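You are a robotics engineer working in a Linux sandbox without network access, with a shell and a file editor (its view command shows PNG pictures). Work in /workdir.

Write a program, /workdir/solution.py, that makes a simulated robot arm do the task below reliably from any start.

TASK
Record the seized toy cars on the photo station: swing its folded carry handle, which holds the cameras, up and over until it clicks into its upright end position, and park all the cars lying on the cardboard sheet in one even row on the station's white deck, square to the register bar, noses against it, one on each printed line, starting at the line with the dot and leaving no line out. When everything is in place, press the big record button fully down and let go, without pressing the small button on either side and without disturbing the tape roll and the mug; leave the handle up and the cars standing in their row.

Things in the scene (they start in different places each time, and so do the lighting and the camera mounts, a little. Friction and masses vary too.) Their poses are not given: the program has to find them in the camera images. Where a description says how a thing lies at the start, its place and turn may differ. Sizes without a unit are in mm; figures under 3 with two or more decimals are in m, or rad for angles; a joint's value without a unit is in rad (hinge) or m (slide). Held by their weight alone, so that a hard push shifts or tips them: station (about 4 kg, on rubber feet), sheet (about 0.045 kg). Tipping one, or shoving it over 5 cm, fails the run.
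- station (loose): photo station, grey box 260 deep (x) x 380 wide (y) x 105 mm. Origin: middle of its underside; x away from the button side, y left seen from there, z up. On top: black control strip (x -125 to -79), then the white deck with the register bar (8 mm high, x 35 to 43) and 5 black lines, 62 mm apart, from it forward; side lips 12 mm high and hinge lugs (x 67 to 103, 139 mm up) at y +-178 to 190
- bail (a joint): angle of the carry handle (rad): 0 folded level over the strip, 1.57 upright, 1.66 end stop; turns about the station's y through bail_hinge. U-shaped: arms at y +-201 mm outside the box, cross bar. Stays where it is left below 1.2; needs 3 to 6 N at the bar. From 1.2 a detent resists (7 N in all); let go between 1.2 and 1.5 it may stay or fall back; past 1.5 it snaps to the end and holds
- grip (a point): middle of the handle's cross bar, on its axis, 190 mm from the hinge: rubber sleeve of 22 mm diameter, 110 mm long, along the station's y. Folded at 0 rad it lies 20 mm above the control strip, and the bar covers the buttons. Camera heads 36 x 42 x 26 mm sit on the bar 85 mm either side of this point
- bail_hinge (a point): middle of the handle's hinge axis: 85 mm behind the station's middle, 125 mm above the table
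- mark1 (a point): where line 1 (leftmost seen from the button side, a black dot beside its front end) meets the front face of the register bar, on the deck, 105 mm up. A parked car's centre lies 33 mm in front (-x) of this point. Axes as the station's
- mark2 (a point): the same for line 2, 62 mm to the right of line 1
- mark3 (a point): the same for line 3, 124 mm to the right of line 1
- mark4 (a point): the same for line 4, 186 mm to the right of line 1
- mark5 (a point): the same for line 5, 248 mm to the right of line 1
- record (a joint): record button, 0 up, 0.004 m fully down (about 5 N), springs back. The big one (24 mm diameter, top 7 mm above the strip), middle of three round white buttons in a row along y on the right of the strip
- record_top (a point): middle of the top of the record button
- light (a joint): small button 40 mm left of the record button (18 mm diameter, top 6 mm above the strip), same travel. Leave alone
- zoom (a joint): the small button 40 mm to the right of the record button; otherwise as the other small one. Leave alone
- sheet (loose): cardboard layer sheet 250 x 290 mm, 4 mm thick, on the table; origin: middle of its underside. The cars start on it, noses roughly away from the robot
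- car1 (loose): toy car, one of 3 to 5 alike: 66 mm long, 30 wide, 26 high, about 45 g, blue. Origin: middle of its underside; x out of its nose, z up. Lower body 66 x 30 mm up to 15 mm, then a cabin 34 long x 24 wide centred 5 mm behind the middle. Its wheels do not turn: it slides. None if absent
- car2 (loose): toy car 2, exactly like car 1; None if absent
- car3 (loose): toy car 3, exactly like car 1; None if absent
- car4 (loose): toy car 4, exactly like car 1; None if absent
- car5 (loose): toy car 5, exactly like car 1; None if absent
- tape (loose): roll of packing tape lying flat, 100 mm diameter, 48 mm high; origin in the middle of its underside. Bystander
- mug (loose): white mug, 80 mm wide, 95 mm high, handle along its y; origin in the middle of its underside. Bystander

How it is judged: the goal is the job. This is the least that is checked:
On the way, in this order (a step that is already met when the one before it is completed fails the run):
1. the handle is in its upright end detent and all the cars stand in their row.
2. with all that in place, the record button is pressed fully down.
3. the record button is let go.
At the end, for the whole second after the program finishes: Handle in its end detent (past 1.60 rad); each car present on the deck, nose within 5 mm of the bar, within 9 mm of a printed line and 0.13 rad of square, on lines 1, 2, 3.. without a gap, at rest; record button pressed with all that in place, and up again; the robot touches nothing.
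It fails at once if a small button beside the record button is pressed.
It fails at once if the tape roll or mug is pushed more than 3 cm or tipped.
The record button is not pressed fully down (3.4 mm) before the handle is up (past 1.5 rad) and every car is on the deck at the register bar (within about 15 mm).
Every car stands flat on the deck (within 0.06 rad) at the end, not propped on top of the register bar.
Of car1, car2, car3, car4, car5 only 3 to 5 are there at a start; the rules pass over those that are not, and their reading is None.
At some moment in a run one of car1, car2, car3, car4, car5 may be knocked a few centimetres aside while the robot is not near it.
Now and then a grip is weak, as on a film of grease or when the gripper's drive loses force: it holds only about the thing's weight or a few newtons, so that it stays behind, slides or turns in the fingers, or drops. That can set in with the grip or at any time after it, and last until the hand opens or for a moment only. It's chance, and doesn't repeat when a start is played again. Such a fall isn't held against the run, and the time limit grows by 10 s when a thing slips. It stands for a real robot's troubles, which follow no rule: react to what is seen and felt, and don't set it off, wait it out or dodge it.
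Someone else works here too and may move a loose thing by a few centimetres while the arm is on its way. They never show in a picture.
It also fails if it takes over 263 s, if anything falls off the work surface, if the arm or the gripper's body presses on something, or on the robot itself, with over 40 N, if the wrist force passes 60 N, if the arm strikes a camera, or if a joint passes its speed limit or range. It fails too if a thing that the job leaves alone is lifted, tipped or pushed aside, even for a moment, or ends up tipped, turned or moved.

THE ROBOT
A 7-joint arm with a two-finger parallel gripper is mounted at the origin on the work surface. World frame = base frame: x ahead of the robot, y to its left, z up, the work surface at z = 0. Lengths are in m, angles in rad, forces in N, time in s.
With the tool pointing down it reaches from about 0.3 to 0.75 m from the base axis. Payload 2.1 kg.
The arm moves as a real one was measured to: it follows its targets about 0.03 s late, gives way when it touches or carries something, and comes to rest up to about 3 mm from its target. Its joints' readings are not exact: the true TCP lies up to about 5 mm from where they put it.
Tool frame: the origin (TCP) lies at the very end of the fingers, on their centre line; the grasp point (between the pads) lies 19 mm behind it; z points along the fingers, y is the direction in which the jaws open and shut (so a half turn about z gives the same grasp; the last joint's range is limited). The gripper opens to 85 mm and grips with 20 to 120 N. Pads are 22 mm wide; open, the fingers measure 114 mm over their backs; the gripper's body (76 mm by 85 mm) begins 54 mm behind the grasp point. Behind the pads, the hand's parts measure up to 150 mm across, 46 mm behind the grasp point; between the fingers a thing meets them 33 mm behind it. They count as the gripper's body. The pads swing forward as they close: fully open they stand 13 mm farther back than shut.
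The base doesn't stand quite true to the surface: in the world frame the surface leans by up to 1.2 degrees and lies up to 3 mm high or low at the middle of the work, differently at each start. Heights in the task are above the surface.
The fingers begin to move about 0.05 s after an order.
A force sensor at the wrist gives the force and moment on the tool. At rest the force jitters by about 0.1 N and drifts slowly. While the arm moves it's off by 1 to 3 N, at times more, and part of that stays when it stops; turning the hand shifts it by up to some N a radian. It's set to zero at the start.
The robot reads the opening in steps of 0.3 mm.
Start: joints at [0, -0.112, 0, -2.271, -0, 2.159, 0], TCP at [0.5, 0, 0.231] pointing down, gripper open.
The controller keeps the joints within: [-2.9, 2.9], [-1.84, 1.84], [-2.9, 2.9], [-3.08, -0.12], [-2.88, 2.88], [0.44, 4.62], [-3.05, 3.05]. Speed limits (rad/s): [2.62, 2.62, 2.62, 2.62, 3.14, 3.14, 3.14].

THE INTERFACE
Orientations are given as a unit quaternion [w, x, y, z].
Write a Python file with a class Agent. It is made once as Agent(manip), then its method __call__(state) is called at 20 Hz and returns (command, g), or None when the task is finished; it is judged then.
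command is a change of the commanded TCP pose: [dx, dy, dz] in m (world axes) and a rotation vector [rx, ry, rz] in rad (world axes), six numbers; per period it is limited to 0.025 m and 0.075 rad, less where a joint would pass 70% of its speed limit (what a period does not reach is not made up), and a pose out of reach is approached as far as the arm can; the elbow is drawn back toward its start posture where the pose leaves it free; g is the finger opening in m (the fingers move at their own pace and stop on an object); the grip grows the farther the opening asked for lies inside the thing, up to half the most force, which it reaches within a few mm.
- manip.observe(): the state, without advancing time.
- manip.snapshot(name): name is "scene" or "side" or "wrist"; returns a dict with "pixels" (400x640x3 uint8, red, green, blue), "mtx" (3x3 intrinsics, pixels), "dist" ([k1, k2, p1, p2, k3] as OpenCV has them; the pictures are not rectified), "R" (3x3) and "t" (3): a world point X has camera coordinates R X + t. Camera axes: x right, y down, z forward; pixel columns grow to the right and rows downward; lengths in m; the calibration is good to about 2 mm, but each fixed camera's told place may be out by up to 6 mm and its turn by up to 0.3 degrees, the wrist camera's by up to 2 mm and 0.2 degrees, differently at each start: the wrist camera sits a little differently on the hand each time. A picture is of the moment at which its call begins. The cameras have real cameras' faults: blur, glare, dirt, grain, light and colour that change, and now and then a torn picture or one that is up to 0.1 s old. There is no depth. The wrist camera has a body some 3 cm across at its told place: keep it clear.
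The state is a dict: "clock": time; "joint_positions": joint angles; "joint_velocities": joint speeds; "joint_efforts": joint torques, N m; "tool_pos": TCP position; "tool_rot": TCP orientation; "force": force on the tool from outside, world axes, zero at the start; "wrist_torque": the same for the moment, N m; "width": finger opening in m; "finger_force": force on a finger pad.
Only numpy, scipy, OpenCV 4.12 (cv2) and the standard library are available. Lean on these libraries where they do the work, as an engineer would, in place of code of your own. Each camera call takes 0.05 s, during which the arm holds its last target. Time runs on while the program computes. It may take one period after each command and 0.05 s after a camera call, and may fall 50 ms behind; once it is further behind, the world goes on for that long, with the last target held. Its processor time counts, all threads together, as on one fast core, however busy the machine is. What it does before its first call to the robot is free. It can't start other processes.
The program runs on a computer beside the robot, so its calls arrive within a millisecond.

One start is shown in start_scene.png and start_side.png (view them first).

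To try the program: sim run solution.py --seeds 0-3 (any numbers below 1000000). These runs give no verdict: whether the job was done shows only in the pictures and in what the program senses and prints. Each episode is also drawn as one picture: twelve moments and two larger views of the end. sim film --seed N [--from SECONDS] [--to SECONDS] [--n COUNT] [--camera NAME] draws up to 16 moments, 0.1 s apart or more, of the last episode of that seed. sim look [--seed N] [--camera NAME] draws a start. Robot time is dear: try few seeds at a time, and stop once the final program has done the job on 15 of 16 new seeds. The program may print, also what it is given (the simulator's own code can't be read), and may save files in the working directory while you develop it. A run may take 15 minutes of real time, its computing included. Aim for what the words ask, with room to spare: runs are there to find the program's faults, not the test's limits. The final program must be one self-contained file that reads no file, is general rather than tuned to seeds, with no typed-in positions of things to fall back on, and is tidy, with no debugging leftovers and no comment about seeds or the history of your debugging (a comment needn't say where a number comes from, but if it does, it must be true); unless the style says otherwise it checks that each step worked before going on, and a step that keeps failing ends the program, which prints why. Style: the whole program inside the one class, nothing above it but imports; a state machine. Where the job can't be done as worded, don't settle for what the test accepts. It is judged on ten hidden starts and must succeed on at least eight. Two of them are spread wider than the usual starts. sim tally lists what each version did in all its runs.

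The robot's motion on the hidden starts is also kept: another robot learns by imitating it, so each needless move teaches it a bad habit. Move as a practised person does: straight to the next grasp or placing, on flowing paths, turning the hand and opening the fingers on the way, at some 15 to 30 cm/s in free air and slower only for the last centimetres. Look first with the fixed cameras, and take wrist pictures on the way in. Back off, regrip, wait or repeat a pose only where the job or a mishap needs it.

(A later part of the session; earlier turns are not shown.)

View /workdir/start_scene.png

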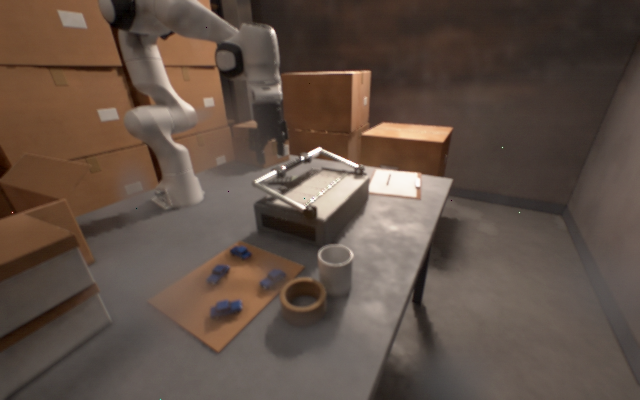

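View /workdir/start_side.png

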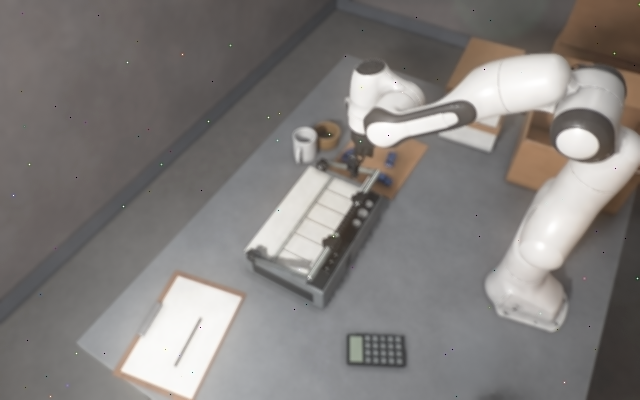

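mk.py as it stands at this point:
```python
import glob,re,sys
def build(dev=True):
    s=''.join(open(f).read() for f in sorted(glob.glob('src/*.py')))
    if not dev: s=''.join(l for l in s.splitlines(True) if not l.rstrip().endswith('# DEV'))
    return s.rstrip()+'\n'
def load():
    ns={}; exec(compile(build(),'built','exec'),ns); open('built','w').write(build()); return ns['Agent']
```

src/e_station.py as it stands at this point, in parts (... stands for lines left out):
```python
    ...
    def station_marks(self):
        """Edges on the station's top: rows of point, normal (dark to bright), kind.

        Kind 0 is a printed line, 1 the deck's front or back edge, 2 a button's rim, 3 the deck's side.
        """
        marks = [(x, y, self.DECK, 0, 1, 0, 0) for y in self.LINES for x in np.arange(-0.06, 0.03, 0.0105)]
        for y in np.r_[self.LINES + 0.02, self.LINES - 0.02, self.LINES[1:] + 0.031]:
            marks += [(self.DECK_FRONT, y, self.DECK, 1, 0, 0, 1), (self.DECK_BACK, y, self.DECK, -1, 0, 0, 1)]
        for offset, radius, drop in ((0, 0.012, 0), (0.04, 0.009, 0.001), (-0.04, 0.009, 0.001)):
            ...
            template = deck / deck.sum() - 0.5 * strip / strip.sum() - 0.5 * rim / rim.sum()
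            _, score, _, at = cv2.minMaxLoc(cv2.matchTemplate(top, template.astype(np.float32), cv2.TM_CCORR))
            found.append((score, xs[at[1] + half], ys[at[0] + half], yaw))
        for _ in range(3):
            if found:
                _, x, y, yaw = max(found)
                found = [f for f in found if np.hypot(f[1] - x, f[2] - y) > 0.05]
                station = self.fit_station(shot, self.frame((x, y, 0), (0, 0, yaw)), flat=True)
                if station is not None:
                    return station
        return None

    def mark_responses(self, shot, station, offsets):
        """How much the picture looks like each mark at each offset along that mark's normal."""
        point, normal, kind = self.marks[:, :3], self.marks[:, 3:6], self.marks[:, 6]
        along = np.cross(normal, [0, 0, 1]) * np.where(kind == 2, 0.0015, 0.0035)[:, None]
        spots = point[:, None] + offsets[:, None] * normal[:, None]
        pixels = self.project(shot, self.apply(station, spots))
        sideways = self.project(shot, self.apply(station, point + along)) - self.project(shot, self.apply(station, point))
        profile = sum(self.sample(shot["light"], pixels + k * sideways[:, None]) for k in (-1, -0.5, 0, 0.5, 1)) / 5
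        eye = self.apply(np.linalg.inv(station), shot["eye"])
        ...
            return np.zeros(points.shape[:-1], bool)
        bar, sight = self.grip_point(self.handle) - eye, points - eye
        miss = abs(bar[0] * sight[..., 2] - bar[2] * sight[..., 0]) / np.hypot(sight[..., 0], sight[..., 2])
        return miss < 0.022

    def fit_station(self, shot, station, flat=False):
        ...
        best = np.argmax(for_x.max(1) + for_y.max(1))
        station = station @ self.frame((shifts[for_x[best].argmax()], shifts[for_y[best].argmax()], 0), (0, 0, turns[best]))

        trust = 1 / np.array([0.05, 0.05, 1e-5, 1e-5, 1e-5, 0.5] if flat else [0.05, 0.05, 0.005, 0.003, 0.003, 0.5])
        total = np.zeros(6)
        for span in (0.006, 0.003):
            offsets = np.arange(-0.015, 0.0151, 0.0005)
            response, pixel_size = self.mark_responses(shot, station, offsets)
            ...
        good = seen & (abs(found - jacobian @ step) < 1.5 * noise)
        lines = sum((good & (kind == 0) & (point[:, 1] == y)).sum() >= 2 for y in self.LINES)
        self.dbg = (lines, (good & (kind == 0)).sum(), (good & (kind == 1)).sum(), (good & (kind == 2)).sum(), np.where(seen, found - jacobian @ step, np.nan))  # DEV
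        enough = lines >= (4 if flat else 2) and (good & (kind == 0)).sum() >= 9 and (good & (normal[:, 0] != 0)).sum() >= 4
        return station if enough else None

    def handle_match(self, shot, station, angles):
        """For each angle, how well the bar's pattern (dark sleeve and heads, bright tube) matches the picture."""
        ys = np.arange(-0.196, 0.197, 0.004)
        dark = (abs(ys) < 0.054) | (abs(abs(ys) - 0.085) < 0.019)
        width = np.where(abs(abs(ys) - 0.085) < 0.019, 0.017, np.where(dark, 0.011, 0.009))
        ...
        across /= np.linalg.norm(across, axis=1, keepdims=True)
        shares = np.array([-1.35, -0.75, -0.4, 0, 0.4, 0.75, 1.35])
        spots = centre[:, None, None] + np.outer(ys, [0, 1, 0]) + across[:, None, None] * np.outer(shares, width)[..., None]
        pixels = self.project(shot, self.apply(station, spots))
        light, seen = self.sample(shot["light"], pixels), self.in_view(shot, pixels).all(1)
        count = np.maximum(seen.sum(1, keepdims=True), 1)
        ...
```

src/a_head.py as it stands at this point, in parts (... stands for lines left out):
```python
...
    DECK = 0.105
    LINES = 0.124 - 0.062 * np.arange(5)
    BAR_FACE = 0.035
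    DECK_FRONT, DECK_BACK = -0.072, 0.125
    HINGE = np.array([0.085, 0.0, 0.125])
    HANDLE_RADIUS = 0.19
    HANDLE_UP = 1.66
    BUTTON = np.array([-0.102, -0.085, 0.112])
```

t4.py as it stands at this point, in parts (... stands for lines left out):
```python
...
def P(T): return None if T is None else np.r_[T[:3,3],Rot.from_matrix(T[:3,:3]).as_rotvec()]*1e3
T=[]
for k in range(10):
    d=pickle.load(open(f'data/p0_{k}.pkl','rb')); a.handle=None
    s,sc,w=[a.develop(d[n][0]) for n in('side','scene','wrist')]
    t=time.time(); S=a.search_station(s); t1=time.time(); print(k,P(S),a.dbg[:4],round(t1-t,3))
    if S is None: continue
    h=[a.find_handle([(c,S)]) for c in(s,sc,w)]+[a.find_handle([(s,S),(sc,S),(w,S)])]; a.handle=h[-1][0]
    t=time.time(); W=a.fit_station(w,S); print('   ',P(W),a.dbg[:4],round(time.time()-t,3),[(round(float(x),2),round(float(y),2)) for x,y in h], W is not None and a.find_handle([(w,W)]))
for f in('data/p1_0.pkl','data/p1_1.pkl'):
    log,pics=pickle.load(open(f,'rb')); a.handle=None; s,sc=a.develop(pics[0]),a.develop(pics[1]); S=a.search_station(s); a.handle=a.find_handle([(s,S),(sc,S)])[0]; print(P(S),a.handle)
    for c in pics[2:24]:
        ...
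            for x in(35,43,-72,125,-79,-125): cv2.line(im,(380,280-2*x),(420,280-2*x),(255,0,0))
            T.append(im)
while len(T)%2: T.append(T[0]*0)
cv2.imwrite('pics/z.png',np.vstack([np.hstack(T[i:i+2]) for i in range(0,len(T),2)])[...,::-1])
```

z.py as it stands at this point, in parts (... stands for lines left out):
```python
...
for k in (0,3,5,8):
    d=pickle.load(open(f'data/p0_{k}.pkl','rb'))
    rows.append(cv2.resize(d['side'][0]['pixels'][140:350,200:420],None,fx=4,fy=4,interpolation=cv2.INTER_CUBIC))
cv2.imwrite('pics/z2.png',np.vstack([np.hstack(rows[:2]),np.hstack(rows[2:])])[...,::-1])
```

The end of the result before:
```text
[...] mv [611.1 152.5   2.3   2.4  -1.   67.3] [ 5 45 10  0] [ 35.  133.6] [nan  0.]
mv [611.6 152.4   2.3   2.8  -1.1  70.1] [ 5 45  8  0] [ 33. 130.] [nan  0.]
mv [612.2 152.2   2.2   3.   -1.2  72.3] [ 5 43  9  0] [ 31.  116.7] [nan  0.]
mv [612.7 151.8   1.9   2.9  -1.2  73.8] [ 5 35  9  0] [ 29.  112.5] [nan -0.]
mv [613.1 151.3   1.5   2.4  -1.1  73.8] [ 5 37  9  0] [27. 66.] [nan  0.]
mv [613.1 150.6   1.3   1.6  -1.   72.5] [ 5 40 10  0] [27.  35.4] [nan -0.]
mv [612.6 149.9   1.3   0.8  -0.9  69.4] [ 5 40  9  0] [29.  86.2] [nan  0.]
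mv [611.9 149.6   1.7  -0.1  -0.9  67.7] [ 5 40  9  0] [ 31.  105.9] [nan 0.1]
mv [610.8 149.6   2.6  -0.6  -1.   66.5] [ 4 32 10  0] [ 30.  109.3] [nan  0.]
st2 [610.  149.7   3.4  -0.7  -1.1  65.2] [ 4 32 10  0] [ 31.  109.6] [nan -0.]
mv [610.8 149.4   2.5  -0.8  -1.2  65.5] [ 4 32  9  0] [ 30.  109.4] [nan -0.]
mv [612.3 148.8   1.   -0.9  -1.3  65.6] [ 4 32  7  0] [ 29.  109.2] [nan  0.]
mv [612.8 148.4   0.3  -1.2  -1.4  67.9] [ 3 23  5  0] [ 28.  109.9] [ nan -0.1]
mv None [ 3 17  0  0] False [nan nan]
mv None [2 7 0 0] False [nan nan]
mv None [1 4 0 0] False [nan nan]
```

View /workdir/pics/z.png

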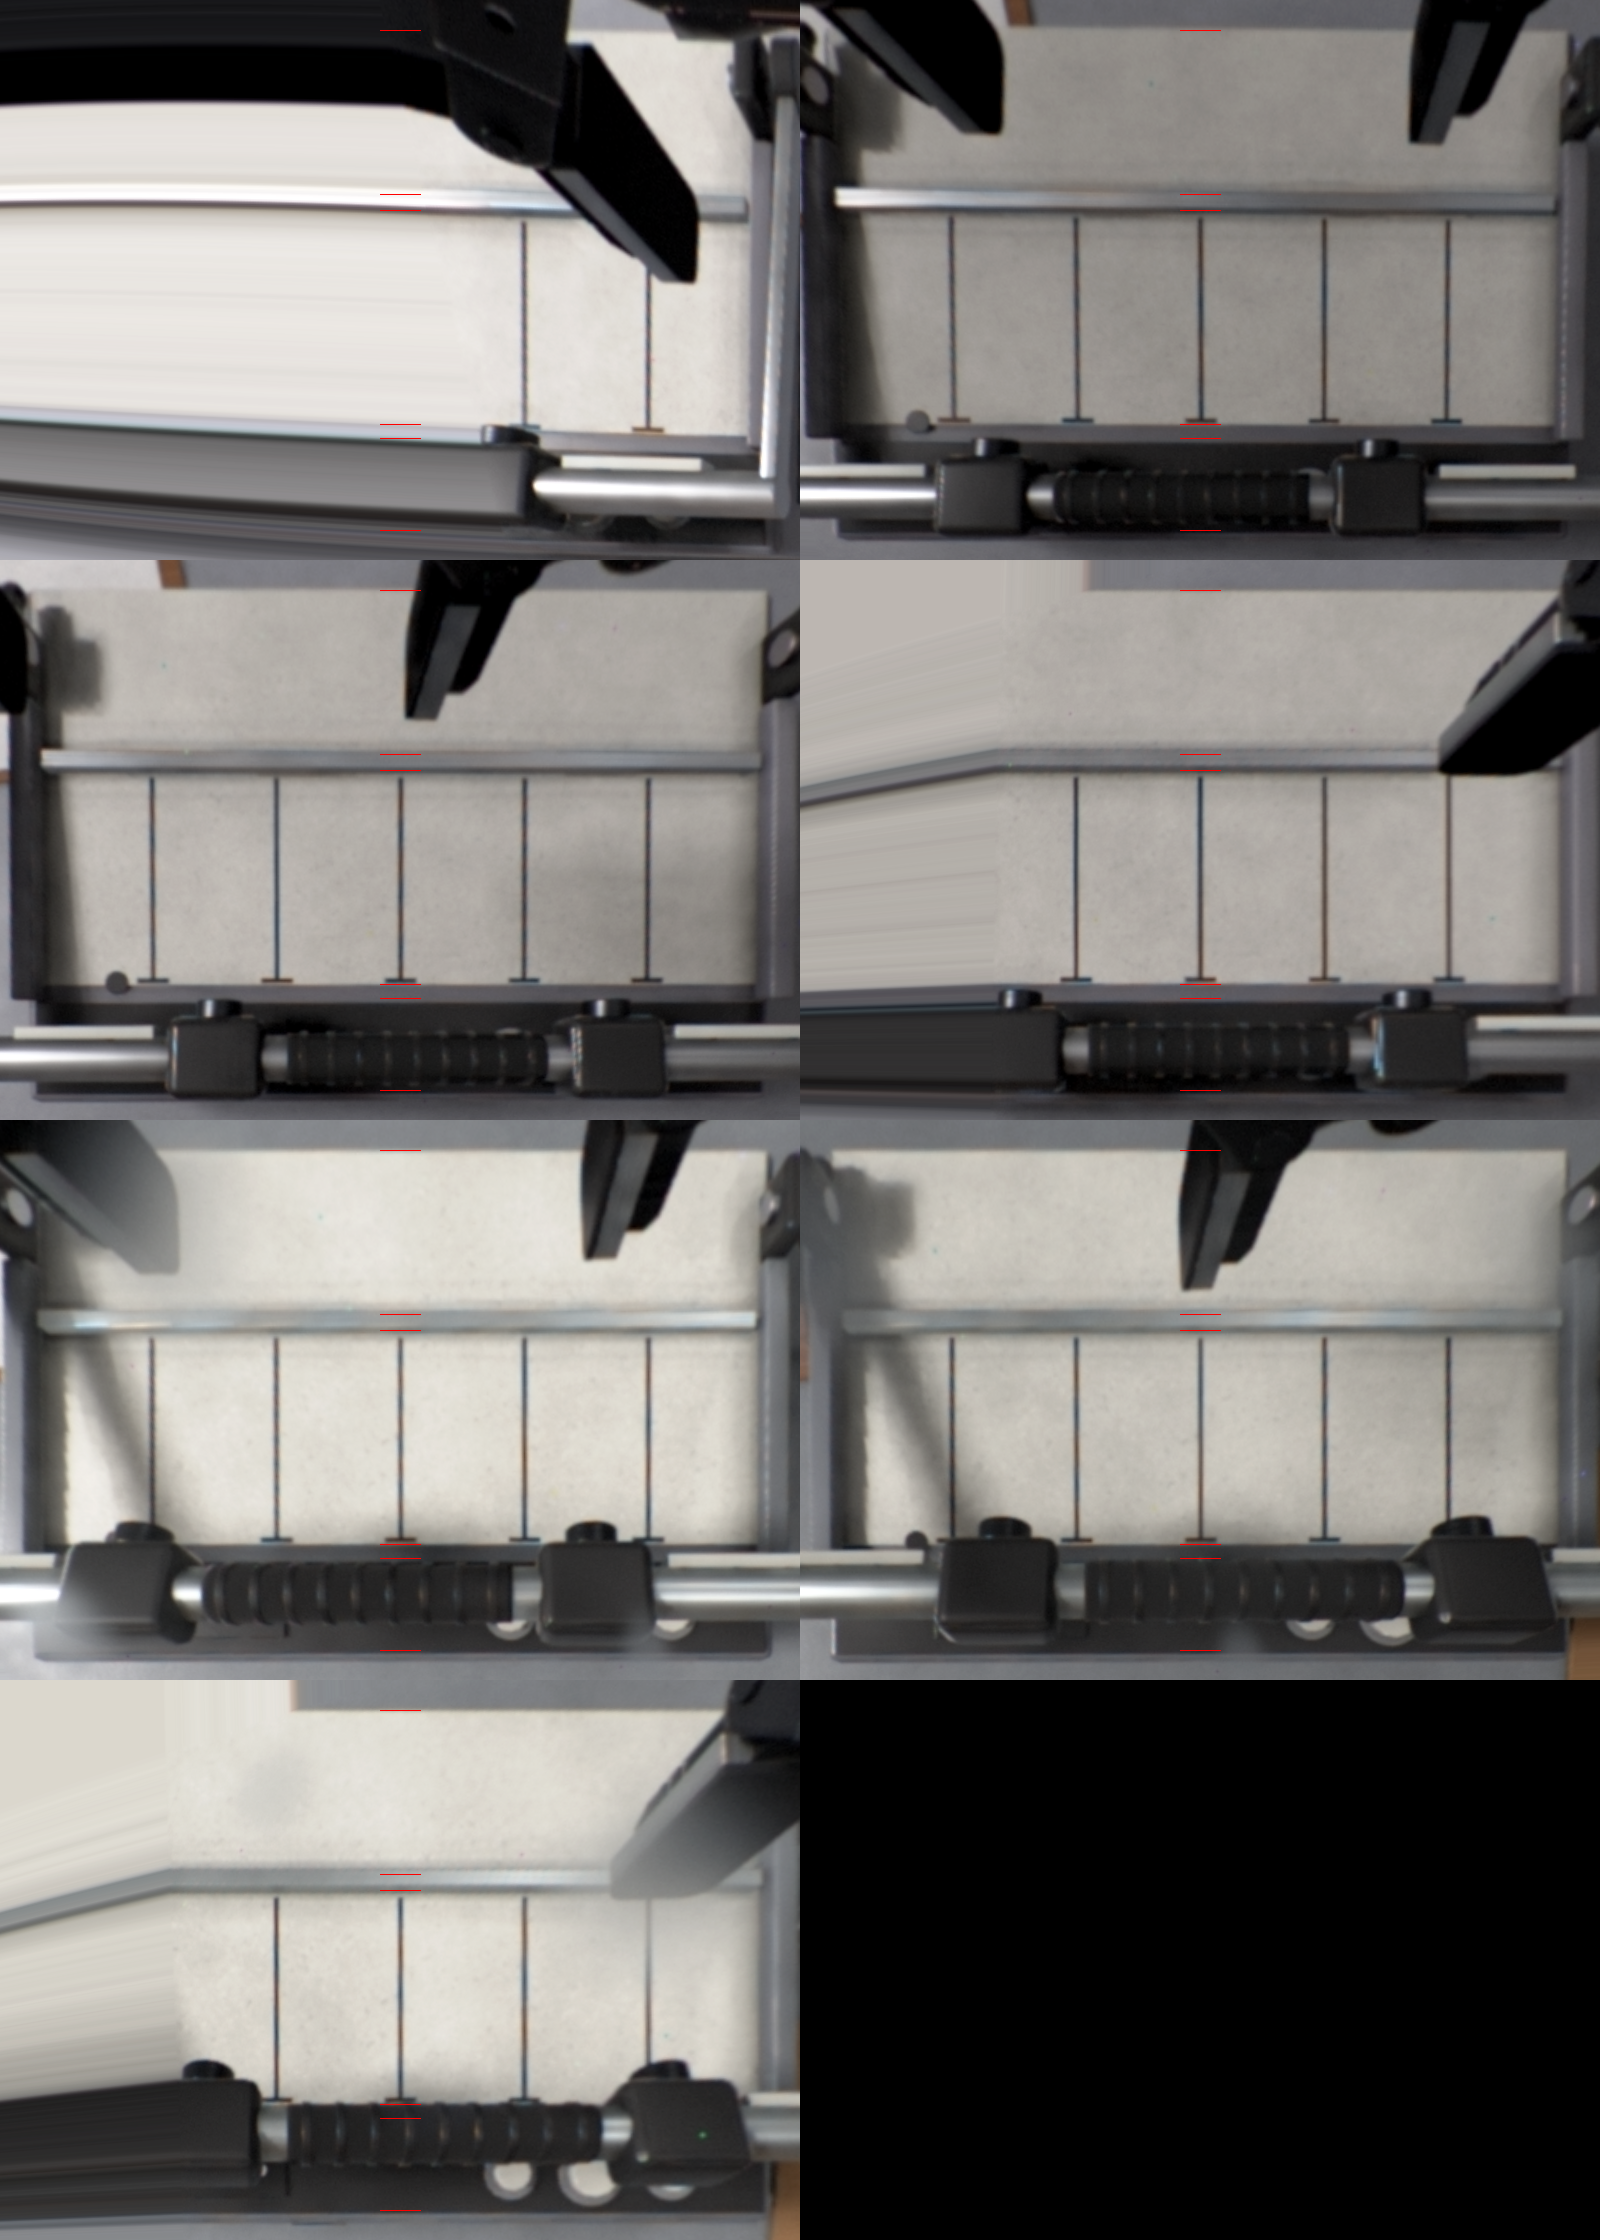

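```bash
cd /workdir; python3 - <<'E'
s=open('src/e_station.py').read()
i=s.index('        ys = np.arange(-0.196'); j=s.index('        pixels = self.project(shot, self.apply(station, spots))\n        light, seen')
s=s[:i]+'''        ys = np.r_[0.002:0.046:0.004, 0.0475:0.0625:0.001, 0.076:0.097:0.004, 0.118:0.195:0.006]
        ys = np.r_[-ys, ys]
        head = abs(abs(ys) - 0.085) < 0.018
        dark = (abs(ys) < 0.055) | head
        radius = np.where(head, 0.017, np.where(dark, 0.011, 0.009))
        centre = np.array([self.grip_point(a) for a in angles])
        toward = (self.apply(np.linalg.inv(station), shot["eye"]) - centre) * [1, 0, 1]
        toward /= np.linalg.norm(toward, axis=1, keepdims=True)
        shares = np.array([-1.35, -0.7, -0.35, 0, 0.35, 0.7, 1.35])
        bulge = 0.01 * np.sqrt(np.maximum(1 - shares ** 2, 0))
        spots = (centre[:, None, None] + np.outer(ys, [0, 1, 0]) + toward[:, None, None] * bulge[:, None, None]
                 + np.cross(toward, [0, 1, 0])[:, None, None] * np.outer(shares, radius)[..., None])
'''+s[j:]
s=s.replace('''        trust = 1 / np.array([0.05, 0.05, 1e-5, 1e-5, 1e-5, 0.5] if flat else [0.05, 0.05, 0.005, 0.003, 0.003, 0.5])
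        total = np.zeros(6)
''','''        trust = 1 / np.array([0.05, 0.05, 1e-5, 1e-5, 1e-5, 0.5] if flat else [0.05, 0.05, 0.006, 0.005, 0.005, 0.5])
        total = np.array([0, 0, 0, station[2, 1], -station[2, 0], 0])
''')
s=s.replace("        return miss < 0.022","        return miss < np.where(abs(points[..., 1]) < 0.05, 0.014, 0.02)")
s=s.replace('''        for y in np.r_[self.LINES + 0.02''','''        marks += [(self.LINE_END, y, self.DECK, 1, 0, 0, 2) for y in self.LINES]
        for y in np.r_[self.LINES + 0.02''')
s=s.replace("2 a button's rim,","2 a line's end or a button's rim,").replace("np.where(kind == 2, 0.0015, 0.0035)","np.where(kind == 2, 0.0004, 0.0035)")
s=s.replace('''        for _ in range(3):
            if found:
                _, x, y, yaw = max(found)
                found = [f for f in found if np.hypot(f[1] - x, f[2] - y) > 0.05]
                station = self.fit_station(shot, self.frame((x, y, 0), (0, 0, yaw)), flat=True)
                if station is not None:
                    return station
        return None
''','''        guesses = []
        while found and len(guesses) < 3:
            _, x, y, yaw = max(found)
            found = [f for f in found if np.hypot(f[1] - x, f[2] - y) > 0.05]
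            guesses.append(self.frame((x, y, 0), (0, 0, yaw)))
            station = self.fit_station(shot, guesses[-1], flat=True)
            if station is not None:
                return station
        return guesses[0]
''')
s=s.replace("(good & (kind == 0)).sum() >= 9 and (good & (normal[:, 0] != 0)).sum() >= 4","(good & (kind == 0)).sum() >= 9 and (good & (normal[:, 0] != 0)).sum() >= 5")
open('src/e_station.py','w').write(s)
s=open('src/a_head.py').read()
s=s.replace("DECK_FRONT, DECK_BACK = -0.072, 0.125","DECK_FRONT, DECK_BACK, LINE_END = -0.072, 0.125, 0.0315").replace("-0.102, -0.085, 0.112","-0.105, -0.09, 0.112")
s+='''    # The car, in its own frame. Each part is a box (x range, y range, z range, slope of its two
    # ends) with the shade of its top, sides and ends. Shade 0 is the ground.
    TOP, SIDE, END, GLASS, HEADLIGHT, TAILLIGHT, TYRE = range(1, 8)
    CAR_MIDDLE = np.array([0.0, 0.0, 0.013])
    CAR_PARTS = (
        ((-0.0328, 0.0328), (-0.0145, 0.0145), (0.004, 0.015), 0.0, (TOP, SIDE, END)),
        ((-0.022, 0.012), (-0.0115, 0.0115), (0.015, 0.0245), 0.4, (TOP, GLASS, GLASS)),
        ((-0.0185, 0.0075), (-0.0115, 0.0115), (0.0235, 0.026), 0.0, (TOP, SIDE, END)),
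        ((0.0145, 0.0265), (-0.0152, 0.0152), (0.0, 0.011), 0.0, (TYRE,) * 3),
        ((-0.0265, -0.0145), (-0.0152, 0.0152), (0.0, 0.011), 0.0, (TYRE,) * 3),
        ((0.032, 0.0337), (0.006, 0.013), (0.008, 0.0125), 0.0, (HEADLIGHT,) * 3),
        ((0.032, 0.0337), (-0.013, -0.006), (0.008, 0.0125), 0.0, (HEADLIGHT,) * 3),
        ((-0.0335, -0.032), (0.006, 0.013), (0.008, 0.0125), 0.0, (TAILLIGHT,) * 3),
        ((-0.0335, -0.032), (-0.013, -0.006), (0.008, 0.0125), 0.0, (TAILLIGHT,) * 3),
    )

'''
open('src/a_head.py','w').write(s)
E
cat > src/f_cars.py <<'E'
    # ------------------------------------------------------------------ seeing the cars

    def car_planes(self):
        """The faces of the car's parts as normals, offsets and shades, indexed [face, part]."""
        planes = []
        for (x0, x1), (y0, y1), (z0, z1), slope, (top, side, end) in self.CAR_PARTS:
            planes.append([(1, 0, slope, x1 + slope * z0, end), (-1, 0, slope, slope * z0 - x0, end),
                           (0, 1, 0, y1, side), (0, -1, 0, -y0, side), (0, 0, 1, z1, top), (0, 0, -1, -z0, side)])
        planes = np.array(planes, np.float32).swapaxes(0, 1)
        return planes[..., :3], planes[..., 3], planes[..., 4].astype(int)

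    def car_edges(self):
        """Points along the edges of the body and the roof, with the normals of the two faces that meet there."""
        edges = []
        for part in (self.CAR_PARTS[0], self.CAR_PARTS[2]):
            box, axes = np.array(part[:3]), np.eye(3)
            for k, (i, j) in enumerate(((1, 2), (0, 2), (0, 1))):
                for a, b in np.ndindex(2, 2):
                    for t in np.arange(box[k, 0] + 0.0035, box[k, 1] - 0.002, 0.0038):
                        point = t * axes[k] + box[i, a] * axes[i] + box[j, b] * axes[j]
                        edges.append((point, axes[k], (2 * a - 1) * axes[i], (2 * b - 1) * axes[j]))
        return np.array(edges).swapaxes(0, 1)

    def shade_along(self, eye, rays, parts=slice(None)):
        """The shade that each ray meets first, all in the car's frame."""
        normal, offset, shade = (a[:, parts] for a in self.planes)
        closing = normal @ rays.T.astype(np.float32) + np.float32(1e-9)
        reach = (offset - normal @ eye.astype(np.float32))[..., None] / closing
        enter = np.where(closing < 0, reach, -np.inf)
        depth = enter.max(0)
        depth[depth > np.where(closing > 0, reach, np.inf).min(0)] = np.inf
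        part, each = depth.argmin(0), np.arange(len(rays))
        return np.where(np.isfinite(depth[part, each]), shade[enter[:, part, each].argmax(0), part], 0)

    def blue_blobs(self, shot):
        """The pixels of each patch that is much bluer than the picture's greys."""
        blue = cv2.blur(shot["blue"], (3, 3))
        lit = shot["light"][::4, ::4] > np.percentile(shot["light"][::4, ::4], 25)
        grey = max(np.percentile(blue[::4, ::4][lit], 75), -0.15)
        mask = (blue > grey + 0.25).astype(np.uint8)
        gap = 9 if "hand" in shot else 3
        mask = cv2.morphologyEx(mask, cv2.MORPH_OPEN, np.ones((3, 3)))
        mask = cv2.morphologyEx(mask, cv2.MORPH_CLOSE, np.ones((gap, gap)))
        count, labels, stats, _ = cv2.connectedComponentsWithStats(mask)
        blobs = []
        for k in range(1, count):
            x, y, w, h, area = stats[k]
            if 20 < area < 30000:
                inside = labels[y:y + h, x:x + w] == k
                if np.percentile(blue[y:y + h, x:x + w][inside], 75) > grey + 0.36:
                    blobs.append(np.argwhere(inside)[:, ::-1] + [x, y])
        return blobs

    def fit_outline(self, shot, car, freedom, spans=(0.006, 0.003, 0.002)):
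        """Moves a car's frame until its outline lies on the edge of the blue; also returns the share that does.

        freedom is the expected error of the guess along and about the car's own axes.
        """
        trust, total = 1 / np.asarray(freedom) ** 2, np.zeros(6)
        for span in spans:
            eye = self.apply(np.linalg.inv(car), shot["eye"])
            point, tangent, first, second = self.edges
            sight = point - eye
            out = np.cross(tangent, sight)
            out *= np.sign((out * (first + second)).sum(1, keepdims=True)) / np.linalg.norm(out, axis=1, keepdims=True)
            rim = (sight * first).sum(1) * (sight * second).sum(1) < 0
            rim[rim] = self.shade_along(eye, sight[rim] + 0.0008 * out[rim], slice(3)) == 0
            point, out = point[rim], out[rim]
            pixel_size = np.linalg.norm(eye) / shot["mtx"][0, 0]
            offsets = np.arange(-span - 2 * pixel_size, span + 2 * pixel_size, 0.5 * pixel_size)
            pixels = self.project(shot, self.apply(car, point[:, None] + offsets[:, None] * out[:, None]))
            fall = -gaussian_filter1d(self.sample(shot["blue"], pixels), 2.0, axis=1, order=1)
            found, strength = self.peaks(fall, offsets)
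            visible = self.in_view(shot, pixels[:, [len(offsets) // 2]])[:, 0]
            seen = visible & (strength > 0.02)
            jacobian = np.c_[out, np.cross(point - self.CAR_MIDDLE, out)]
            noise = 0.6 * pixel_size + 0.0004
            step = np.zeros(6)
            for scale in (max(span / noise, 1), 2, 1.5, 1):
                weight = seen / noise ** 2 / (1 + ((found - jacobian @ step) / (scale * noise)) ** 2)
                step = np.linalg.solve(jacobian.T * weight @ jacobian + np.diag(trust), jacobian.T @ (weight * found) - trust * total)
            total += step
            car = car @ self.frame(step[:3] + self.CAR_MIDDLE, step[3:]) @ self.frame(-self.CAR_MIDDLE)
        return car, (seen & (abs(found - jacobian @ step) < 1.5 * noise)).sum() / max(visible.sum(), 0.6 * len(point))

    def mismatch(self, shot, car, window):
        """How badly a drawing of the car explains the picture in a window (middle pixel, half size)."""
        middle, half = window
        n = 26
        steps = (np.arange(2 * n) + 0.5 - n) * half / n
        pixels = np.stack(np.meshgrid(steps, steps), -1) + middle
        corners = self.rays(shot, pixels[[0, 0, -1, -1], [0, -1, 0, -1]]) @ car[:3, :3]
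        share = np.linspace(0, 1, 2 * n)
        blend = np.c_[1 - share, share]
        rays = np.kron(blend, blend) @ corners
        shades = self.shade_along(self.apply(np.linalg.inv(car), shot["eye"]), rays).reshape(2 * n, 2 * n)
        drawing = cv2.GaussianBlur(np.eye(8, dtype=np.float32)[shades], (0, 0), 0.9).reshape(-1, 8)
        usable = self.in_view(shot, pixels).ravel()
        error = 0.0
        for channel, on_ground in (("blue", 1.0), ("light", 0.0)):
            weight = usable * np.maximum(np.clip(1.5 - 2 * drawing[:, 0], 0, 1), on_ground)
            values = self.sample(shot[channel], pixels).ravel()
            weighted = drawing.T * weight
            mean = weight @ values / (weight.sum() + 1e-6)
            levels = np.linalg.solve(weighted @ drawing + 0.3 * np.eye(8), weighted @ (values - mean))
            if channel == "light":
                levels[self.HEADLIGHT] = max(levels[self.HEADLIGHT], levels[self.TOP])
                levels[[self.GLASS, self.TAILLIGHT]] = np.minimum(levels[[self.GLASS, self.TAILLIGHT]], levels[self.TOP])
            error += np.log(weight @ (values - mean - drawing @ levels) ** 2 / (weight.sum() + 1e-6) + 1e-3)
        return error

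    def resting(self, middle, yaw, roll, ground):
        """The frame of a car that rests on the ground, rolled about its length by so many quarter turns."""
        height = 0.015 if roll % 2 else 0.013
        return (self.frame((middle[0], middle[1], ground + height), (0, 0, yaw))
                @ self.frame(rotvec=(roll * np.pi / 2, 0, 0)) @ self.frame(-self.CAR_MIDDLE))

    def fit_car(self, shot, middle, yaw, ground, rolls, height_error):
        """Fits a car near a point both ways round and in each roll: (mismatch, share, frame, roll), best first."""
        window = (self.project(shot, middle), 0.043 * shot["mtx"][0, 0] / ((middle - shot["eye"]) @ shot["R"][2]))
        fits = []
        for roll in rolls:
            freedom = (0.02, height_error, 0.02, 1e-5, 0.5, 1e-5) if roll % 2 else (0.02, 0.02, height_error, 1e-5, 1e-5, 0.5)
            for turn in (0, np.pi):
                car, share = self.fit_outline(shot, self.resting(middle, yaw + turn, roll, ground), freedom)
                fits.append((self.mismatch(shot, car, window), share, car, roll))
        return sorted(fits, key=lambda fit: fit[0])

E
cat > t5.py <<'E'
from lib import *
import mk
np.set_printoptions(precision=2,suppress=True,linewidth=200)
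A=mk.load(); a=A.__new__(A); a.planes=a.car_planes(); a.edges=a.car_edges()
def draw(c,car,size=200):
    m=a.project(c,a.apply(car,a.CAR_MIDDLE)); h=.046*360/((car[:3,3]-c['eye'])@c['R'][2])
    st=np.linspace(-h,h,size); px=np.stack(np.meshgrid(st,st),-1)+m
    im=cv2.remap(c['pixels'],px.astype(np.float32),None,cv2.INTER_CUBIC)
    sh=a.shade_along(a.apply(np.linalg.inv(car),c['eye']),a.rays(c,px.reshape(-1,2))@car[:3,:3]).reshape(size,size)
    e=(sh!=np.roll(sh,1,0))|(sh!=np.roll(sh,1,1)); im[e]=(im[e]*.4+np.array([0,255,0])*.6); return im
def do(c,T,tag,rolls=(0,),ground=.004,size=200):
    c=a.develop(c); c['hand']=np.zeros((400,640),np.float32)
    for b in a.blue_blobs(c):
        if len(b)<700 or not a.in_view(c,b[None]).all(): continue
        r=a.rays(c,b[::3]); P=c['eye']+r*((ground+.016-c['eye'][2])/r[:,2:]); e=np.linalg.eigh(np.cov(P[:,:2].T))[1][:,1]
        t=time.time(); f=a.fit_car(c,P.mean(0),np.arctan2(e[1],e[0]),ground,rolls,.01); t=time.time()-t
        print(len(T),tag,f[0][2][:3,3]*1e3,round(a.heading(f[0][2]),2),'mis',np.array([x[0] for x in f]),'share',np.array([x[1] for x in f[:3]]),[x[3] for x in f[:4]],round(t,3))
        im=draw(c,f[0][2],size); cv2.putText(im,str(len(T)),(3,15),0,.5,(255,255,255)); T.append(im)
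def mont(T,n,f='pics/z.png'):
    while len(T)%n: T.append(T[0]*0)
    cv2.imwrite(f,np.vstack([np.hstack(T[i:i+n]) for i in range(0,len(T),n)])[...,::-1])
if __name__=='__main__':
    T=[]
    for k in range(10): do(pickle.load(open(f'data/p0_{k}.pkl','rb'))['wrist'][0],T,k,(0,1,2,3))
    mont(T,9); T=[]
    for f in('data/p1_0.pkl','data/p1_1.pkl'):
        for c in pickle.load(open(f,'rb'))[1]:
            if c['tag'] in('c1','c2','c3','c4'): do(c,T,c['tag'],size=300)
    mont(T,6,'pics/z2.png')
E
python3 t5.py; python3 -W ignore t4.py | cut -c1-200 | grep -v '^mv'
```

View /workdir/pics/z2.png

```text
0 0 [474.43 -51.96   1.72] 0.12 mis [-8.55 -8.13 -7.86 -7.85 -6.57 -6.54 -6.02 -5.96] share [1. 1. 1.] [0, 0, 2, 2] 0.06
1 0 [ 476.76 -281.35  -13.38] -0.13 mis [-8.27 -7.67 -7.5  -7.46 -7.45 -7.28 -7.27 -7.24] share [0.98 0.82 0.55] [0, 0, 2, 2] 0.06
2 0 [ 477.74 -151.37   -4.66] 2.86 mis [-9.14 -8.34 -8.1  -8.06 -6.9  -6.84 -6.84 -6.78] share [0.91 0.93 0.95] [0, 0, 2, 2] 0.069
3 0 [ 592.25 -207.23  -10.48] 2.45 mis [-9.53 -8.22 -8.1  -8.09 -6.84 -6.67 -6.65 -6.49] share [1. 1. 1.] [0, 2, 2, 0] 0.06
4 0 [ 594.38 -105.66  -10.42] -0.92 mis [-8.35 -7.76 -7.46 -7.46 -6.74 -6.72 -6.69 -6.61] share [1.   0.98 0.96] [0, 0, 2, 2] 0.056
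5 1 [ 485.44 -285.79  -17.02] 1.44 mis [-8.88 -7.4  -6.92 -6.9  -5.22 -5.15 -4.99 -4.81] share [0.93 0.89 0.89] [0, 0, 2, 2] 0.055
6 1 [ 517.77 -169.94  -14.92] 1.34 mis [-8.69 -7.63 -6.67 -6.64 -5.42 -5.32 -5.32 -5.08] share [0.94 0.9  0.89] [0, 0, 2, 2] 0.056
7 1 [ 577.25 -298.17   -5.19] -2.7 mis [-7.41 -6.05 -5.95 -5.74 -5.71 -5.56 -5.47 -5.46] share [0.82 0.71 0.92] [0, 0, 3, 2] 0.048
8 1 [ 639.94 -172.07  -18.81] -0.81 mis [-7.1  -5.94 -5.93 -5.88 -4.86 -4.64 -4.53 -4.4 ] share [0.98 0.98 0.98] [0, 2, 2, 0] 0.051
9 2 [ 467.86 -113.89   -9.59] -0.82 mis [-10.25  -9.52  -9.51  -9.51  -6.45  -6.44  -6.33  -6.17] share [1. 1. 1.] [0, 0, 2, 2] 0.054
10 2 [ 495.87 -285.91  -24.29] 2.69 mis [-8.59 -7.58 -7.52 -7.49 -6.78 -6.69 -6.57 -6.48] share [0.98 0.8  0.88] [0, 2, 0, 2] 0.047
11 2 [ 508.46 -192.17  -11.57] -2.97 mis [-9.27 -8.39 -8.07 -8.04 -7.41 -7.25 -7.21 -7.11] share [0.94 0.85 0.84] [0, 0, 2, 2] 0.056
12 3 [426.61 -93.27   3.05] 1.56 mis [-8.73 -8.36 -8.29 -8.28 -5.46 -5.27 -5.16 -4.18] share [1.   1.   0.94] [0, 0, 2, 2] 0.056
13 3 [ 460.79 -205.84   -5.44] 1.45 mis [-8.53 -7.65 -7.5  -7.47 -5.44 -5.39 -5.36 -5.24] share [0.96 0.98 0.96] [0, 0, 2, 2] 0.056
14 3 [543.89 -70.93  -1.04] 2.5 mis [-9.67 -8.14 -8.07 -8.04 -5.41 -5.32 -5.32 -5.21] share [0.98 0.96 0.98] [0, 0, 2, 2] 0.065
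15 3 [ 551.99 -192.32    3.75] 0.5 mis [-8.11 -7.13 -6.81 -6.73 -6.72 -6.35 -6.25 -6.11] share [0.92 0.81 0.78] [0, 0, 1, 2] 0.064
16 4 [ 521.28 -220.96  -12.3 ] -0.74 mis [-9.62 -9.08 -8.8  -8.79 -6.39 -6.26 -5.96 -5.94] share [0.98 1.   1.  ] [0, 0, 2, 2] 0.056
17 4 [ 610.33 -273.7   -21.12] 1.39 mis [-8.54 -7.02 -7.01 -6.91 -6.02 -5.91 -5.73 -5.69] share [0.94 0.84 0.75] [0, 0, 2, 2] 0.047
18 5 [ 463.02 -263.29  -14.46] -2.83 mis [-7.57 -6.66 -6.53 -6.24 -6.21 -6.21 -6.07 -6.05] share [0.81 0.73 0.96] [0, 0, 3, 2] 0.045
19 5 [ 511.4  -168.46  -15.11] -0.8 mis [-7.63 -6.74 -6.64 -6.64 -5.08 -5.04 -4.74 -4.17] share [1. 1. 1.] [0, 0, 2, 2] 0.043
20 5 [ 600.8  -240.19  -26.  ] 3.08 mis [-8.24 -6.75 -6.45 -6.42 -5.33 -5.26 -5.08 -5.05] share [0.98 0.92 0.78] [0, 0, 2, 2] 0.049
21 6 [ 570.85 -282.01   -8.86] -0.96 mis [-9.12 -8.78 -8.69 -8.57 -6.45 -6.26 -6.13 -6.04] share [0.98 0.96 0.96] [0, 2, 2, 0] 0.047
22 6 [ 690.32 -235.71  -10.76] 2.62 mis [-8.26 -7.08 -6.84 -6.62 -6.1  -6.04 -6.02 -5.79] share [1. 1. 1.] [0, 2, 2, 0] 0.052
23 7 [ 473.84 -148.68   -7.78] 0.8 mis [-8.64 -8.05 -7.56 -7.54 -6.19 -6.09 -6.01 -6.01] share [0.92 0.88 0.93] [0, 0, 2, 2] 0.058
24 7 [ 505.28 -319.38  -13.57] 1.79 mis [-9.27 -8.3  -8.23 -8.11 -6.53 -6.33 -6.11 -6.06] share [1. 1. 1.] [0, 2, 2, 0] 0.055
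25 7 [ 552.56 -210.79   -8.  ] 0.77 mis [-7.91 -7.19 -7.05 -6.97 -6.92 -6.61 -6.58 -6.52] share [0.9  0.77 0.88] [0, 0, 1, 2] 0.064
26 8 [ 503.19 -204.02   -5.92] 1.9 mis [-9.34 -8.51 -8.38 -8.38 -5.88 -5.72 -5.67 -5.41] share [1. 1. 1.] [0, 2, 0, 2] 0.06
27 9 [ 493.97 -308.11  -16.46] 2.36 mis [-8.39 -7.18 -7.11 -7.02 -6.14 -6.06 -6.03 -6.  ] share [0.94 0.91 0.89] [0, 2, 2, 0] 0.067
28 9 [ 528.55 -188.64   -9.35] 1.48 mis [-8.96 -8.35 -7.68 -7.6  -6.29 -6.23 -6.18 -6.02] share [0.96 0.9  0.89] [0, 0, 2, 2] 0.06
29 9 [574.97 -95.67  -6.4 ] 1.11 mis [-8.71 -7.83 -7.22 -7.09 -7.06 -6.7  -6.7  -6.66] share [0.79 0.79 0.8 ] [0, 0, 2, 2] 0.044
30 9 [ 636.44 -284.17  -12.99] 0.21 mis [-8.79 -7.48 -7.3  -7.17 -7.16 -7.02 -6.86 -6.67] share [1.   0.86 0.8 ] [0, 0, 1, 2] 0.043
0 c1 [ 516.77 -211.19   -8.29] -0.74 mis [-7.09 -6.3 ] share [0.69 0.77] [0, 0] 0.015
1 c1 [ 604.47 -259.7   -12.45] 1.39 mis [-5.1  -5.03] share [0.71 0.69] [0, 0] 0.015
2 c1 [ 599.81 -272.46  -13.18] 1.42 mis [-6.91 -5.83] share [0.75 0.73] [0, 0] 0.014
3 c1 [ 512.44 -219.84   -4.11] -0.74 mis [-7.17 -6.7 ] share [0.79 0.75] [0, 0] 0.018
4 c1 [ 518.21 -213.92   -6.94] -0.72 mis [-7.84 -7.35] share [0.8  0.77] [0, 0] 0.012
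5 c1 [ 515.61 -386.1    -6.73] -1.16 mis [-7.85 -6.58] share [0.92 0.9 ] [0, 0] 0.012
6 c1 [ 624.66 -258.35  -34.3 ] -1.93 mis [-3.64 -3.59] share [0.48 0.35] [0, 0] 0.012
7 c2 [ 518.62 -217.87   -7.87] -0.73 mis [-8.32 -8.05] share [1. 1.] [0, 0] 0.012
8 c2 [ 605.05 -265.02   -9.38] 1.41 mis [-6.2  -5.58] share [0.88 0.69] [0, 0] 0.012
9 c2 [ 525.87 -431.39  -66.25] 1.97 mis [-5.37 -4.93] share [0.54 0.64] [0, 0] 0.013
10 c3 [ 517.18 -217.6    -4.52] -0.73 mis [-7.13 -6.84] share [0.98 0.96] [0, 0] 0.012
11 c3 [ 643.09 -275.87  -54.43] -1.87 mis [-4.86 -4.68] share [0.73 0.53] [0, 0] 0.012
12 c4 [ 518.11 -217.89   -6.31] -0.74 mis [-6.01 -5.88] share [0.93 0.95] [0, 0] 0.012
13 c1 [ 454.06 -310.85   -0.28] -2.08 mis [-8.35 -7.86] share [0.82 0.81] [0, 0] 0.014
14 c1 [ 502.56 -198.05   -1.06] 1.91 mis [-7.68 -6.86] share [0.77 0.76] [0, 0] 0.014
15 c1 [ 562.13 -337.9    -2.06] -2.67 mis [-7.52 -6.8 ] share [0.8  0.69] [0, 0] 0.016
16 c1 [ 491.6  -203.97   -0.51] 1.89 mis [-7.99 -7.12] share [0.67 0.73] [0, 0] 0.017
17 c1 [ 502.07 -201.14   -0.43] 1.91 mis [-7.75 -7.09] share [0.71 0.76] [0, 0] 0.018
18 c1 [ 454.91 -319.48   -5.69] -2.08 mis [-8.47 -7.61] share [0.79 0.73] [0, 0] 0.015
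19 c2 [ 498.89 -203.75    0.15] 1.91 mis [-8.58 -7.78] share [0.98 0.98] [0, 0] 0.014
20 c2 [ 463.75 -338.55  -69.64] 1.14 mis [-5.45 -5.41] share [0.46 0.55] [0, 0] 0.016
21 c2 [ 560.56 -327.84   -4.68] 2.68 mis [-5.12 -5.01] share [0.21 0.29] [0, 0] 0.019
22 c3 [ 498.21 -203.86    0.93] 1.9 mis [-7.11 -6.38] share [0.98 1.  ] [0, 0] 0.017
23 c4 [ 498.34 -204.03    1.03] 1.91 mis [-6.25 -5.8 ] share [0.98 0.98] [0, 0] 0.019
0 [ 546.6  243.3   -0.     0.    -0.  -126.8] (np.int64(5), np.int64(44), np.int64(22), np.int64(4)) 0.144
    [ 556.   241.1    7.9    0.7   -0.9 -112.1] (np.int64(2), np.int64(19), np.int64(2), np.int64(3)) 0.038 [(0.16, 1.19), (0.23, 1.02), (0.05, 0.15), (0.2, 0.59)] (np.float64(0.04000000000000001), np
1 [521.3 255.8   0.    0.   -0.  108.7] (np.int64(5), np.int64(44), np.int64(23), np.int64(1)) 0.101
    [529.2 256.1   3.4   0.8   0.  104.6] (np.int64(2), np.int64(18), np.int64(7), np.int64(2)) 0.027 [(0.03, 0.97), (0.02, 0.85), (0.11, 0.69), (0.02, 0.83)] (0.0, np.float64(0.8251768644926456))
2 [ 537.4  286.    -0.     0.    -0.  -106.7] (np.int64(5), np.int64(44), np.int64(19), np.int64(2)) 0.096
    [529.2 281.3   3.7   2.    0.5 -84.6] (np.int64(2), np.int64(14), np.int64(5), np.int64(1)) 0.029 [(0.13, 1.0), (0.25, 0.49), (0.0, 0.0), (0.19, 0.29)] (0.0, np.float64(0.0))
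3 [548.4 217.2   0.   -0.   -0.  -96.7] (np.int64(5), np.int64(45), np.int64(24), np.int64(4)) 0.104
    [ 555.8  214.8    3.8   -0.    -1.8 -102.6] (np.int64(3), np.int64(26), np.int64(10), np.int64(2)) 0.026 [(0.1, 1.05), (0.15, 0.99), (0.16, 0.49), (0.15, 0.79)] (np.float64(0.08000000000000002), n
4 [558.2 263.6   0.   -0.   -0.   14.5] (np.int64(5), np.int64(45), np.int64(20), np.int64(2)) 0.108
    [559.9 261.3   4.2  -0.9  -2.5  23. ] (np.int64(2), np.int64(17), np.int64(7), np.int64(0)) 0.029 [(0.06, 0.92), (0.07, 0.9), (0.02, 0.67), (0.06, 0.78)] (0.0, np.float64(0.7449944955461802))
5 [620.  106.6   0.    0.   -0.  -63.9] (np.int64(5), np.int64(16), np.int64(21), np.int64(6)) 0.105
    [563.8 106.9   4.5   0.6  -1.4  12.8] (np.int64(4), np.int64(14), np.int64(7), np.int64(1)) 0.03 [(0.27, 1.13), (0.32, 0.88), (0.28, 1.2), (0.29, 1.01)] (np.float64(0.09000000000000002), np.float6
6 [555.7 179.5   0.   -0.   -0.  -30.3] (np.int64(5), np.int64(45), np.int64(20), np.int64(2)) 0.079
    [569.4 180.9   8.2   1.   -0.4 -33.1] (np.int64(3), np.int64(24), np.int64(4), np.int64(2)) 0.022 [(0.15, 1.18), (0.23, 0.87), (0.21, 0.75), (0.2, 0.84)] (0.0, np.float64(0.4763386954259652))
7 [587.7 208.4  -0.    0.   -0.  -71.7] (np.int64(5), np.int64(45), np.int64(17), np.int64(2)) 0.073
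    [583.5 205.6   8.8   1.9  -1.4 -58.1] (np.int64(3), np.int64(24), np.int64(7), np.int64(0)) 0.018 [(0.04, 1.0), (0.13, 0.8), (0.06, 0.88), (0.06, 0.75)] (np.float64(0.05000000000000002), np.float6
8 [604.5 143.5   0.   -0.   -0.   69. ] (np.int64(4), np.int64(27), np.int64(14), np.int64(5)) 0.076
    None (np.int64(2), np.int64(7), np.int64(3), np.int64(1)) 0.03 [(0.26, 0.96), (0.28, 0.72), (0.36, 0.83), (0.27, 0.74)] False
9 [507.5 248.7  -0.    0.   -0.   71.1] (np.int64(5), np.int64(45), np.int64(23), np.int64(3)) 0.097
    [514.7 237.4   1.9  -0.1   0.4  62.9] (np.int64(2), np.int64(18), np.int64(8), np.int64(0)) 0.023 [(0.12, 1.1), (0.12, 0.84), (0.0, 0.73), (0.12, 0.82)] (np.float64(0.04000000000000001), np.float6
[558.  263.6   0.   -0.   -0.   15.9] 0.07000000000000002
start [559.7 261.4   4.   -1.2  -2.8  26.5] [ 2 16  7  0] [ 0.  74.8] [-0.2 -0.1]
st0 [550.1 287.9   1.4   1.1  -9.3  18.3] [ 5 45 22  2] [ 6.  78.7] [-0.1 -0.6]
st1 [550.  289.    0.5   4.3 -11.1  18. ] [ 5 45 18  4] [ 9.  85.7] [-0.2 -1.2]
st2 [549.4 287.4   1.4   3.8 -11.1  17.1] [ 4 36 21  3] [17.  83.1] [-0.2 -0.6]
[603.4 143.3   0.   -0.   -0.   67.7] 0.27
start None [2 6 3 0] False [nan 0.2]
st0 [611.1 151.9   2.8   2.1  -0.7  65.1] [ 5 45 24  5] [ 29.  133.4] [ 0.6 -0. ]
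st1 [610.7 152.6   2.3   3.2  -2.   64.6] [ 5 45 17  5] [ 32.  130.8] [ 0.2 -0. ]
st2 [609.7 149.9   3.7   0.1  -2.5  66. ] [ 4 35 10  4] [ 31.  123.4] [ nan -0.1]
```

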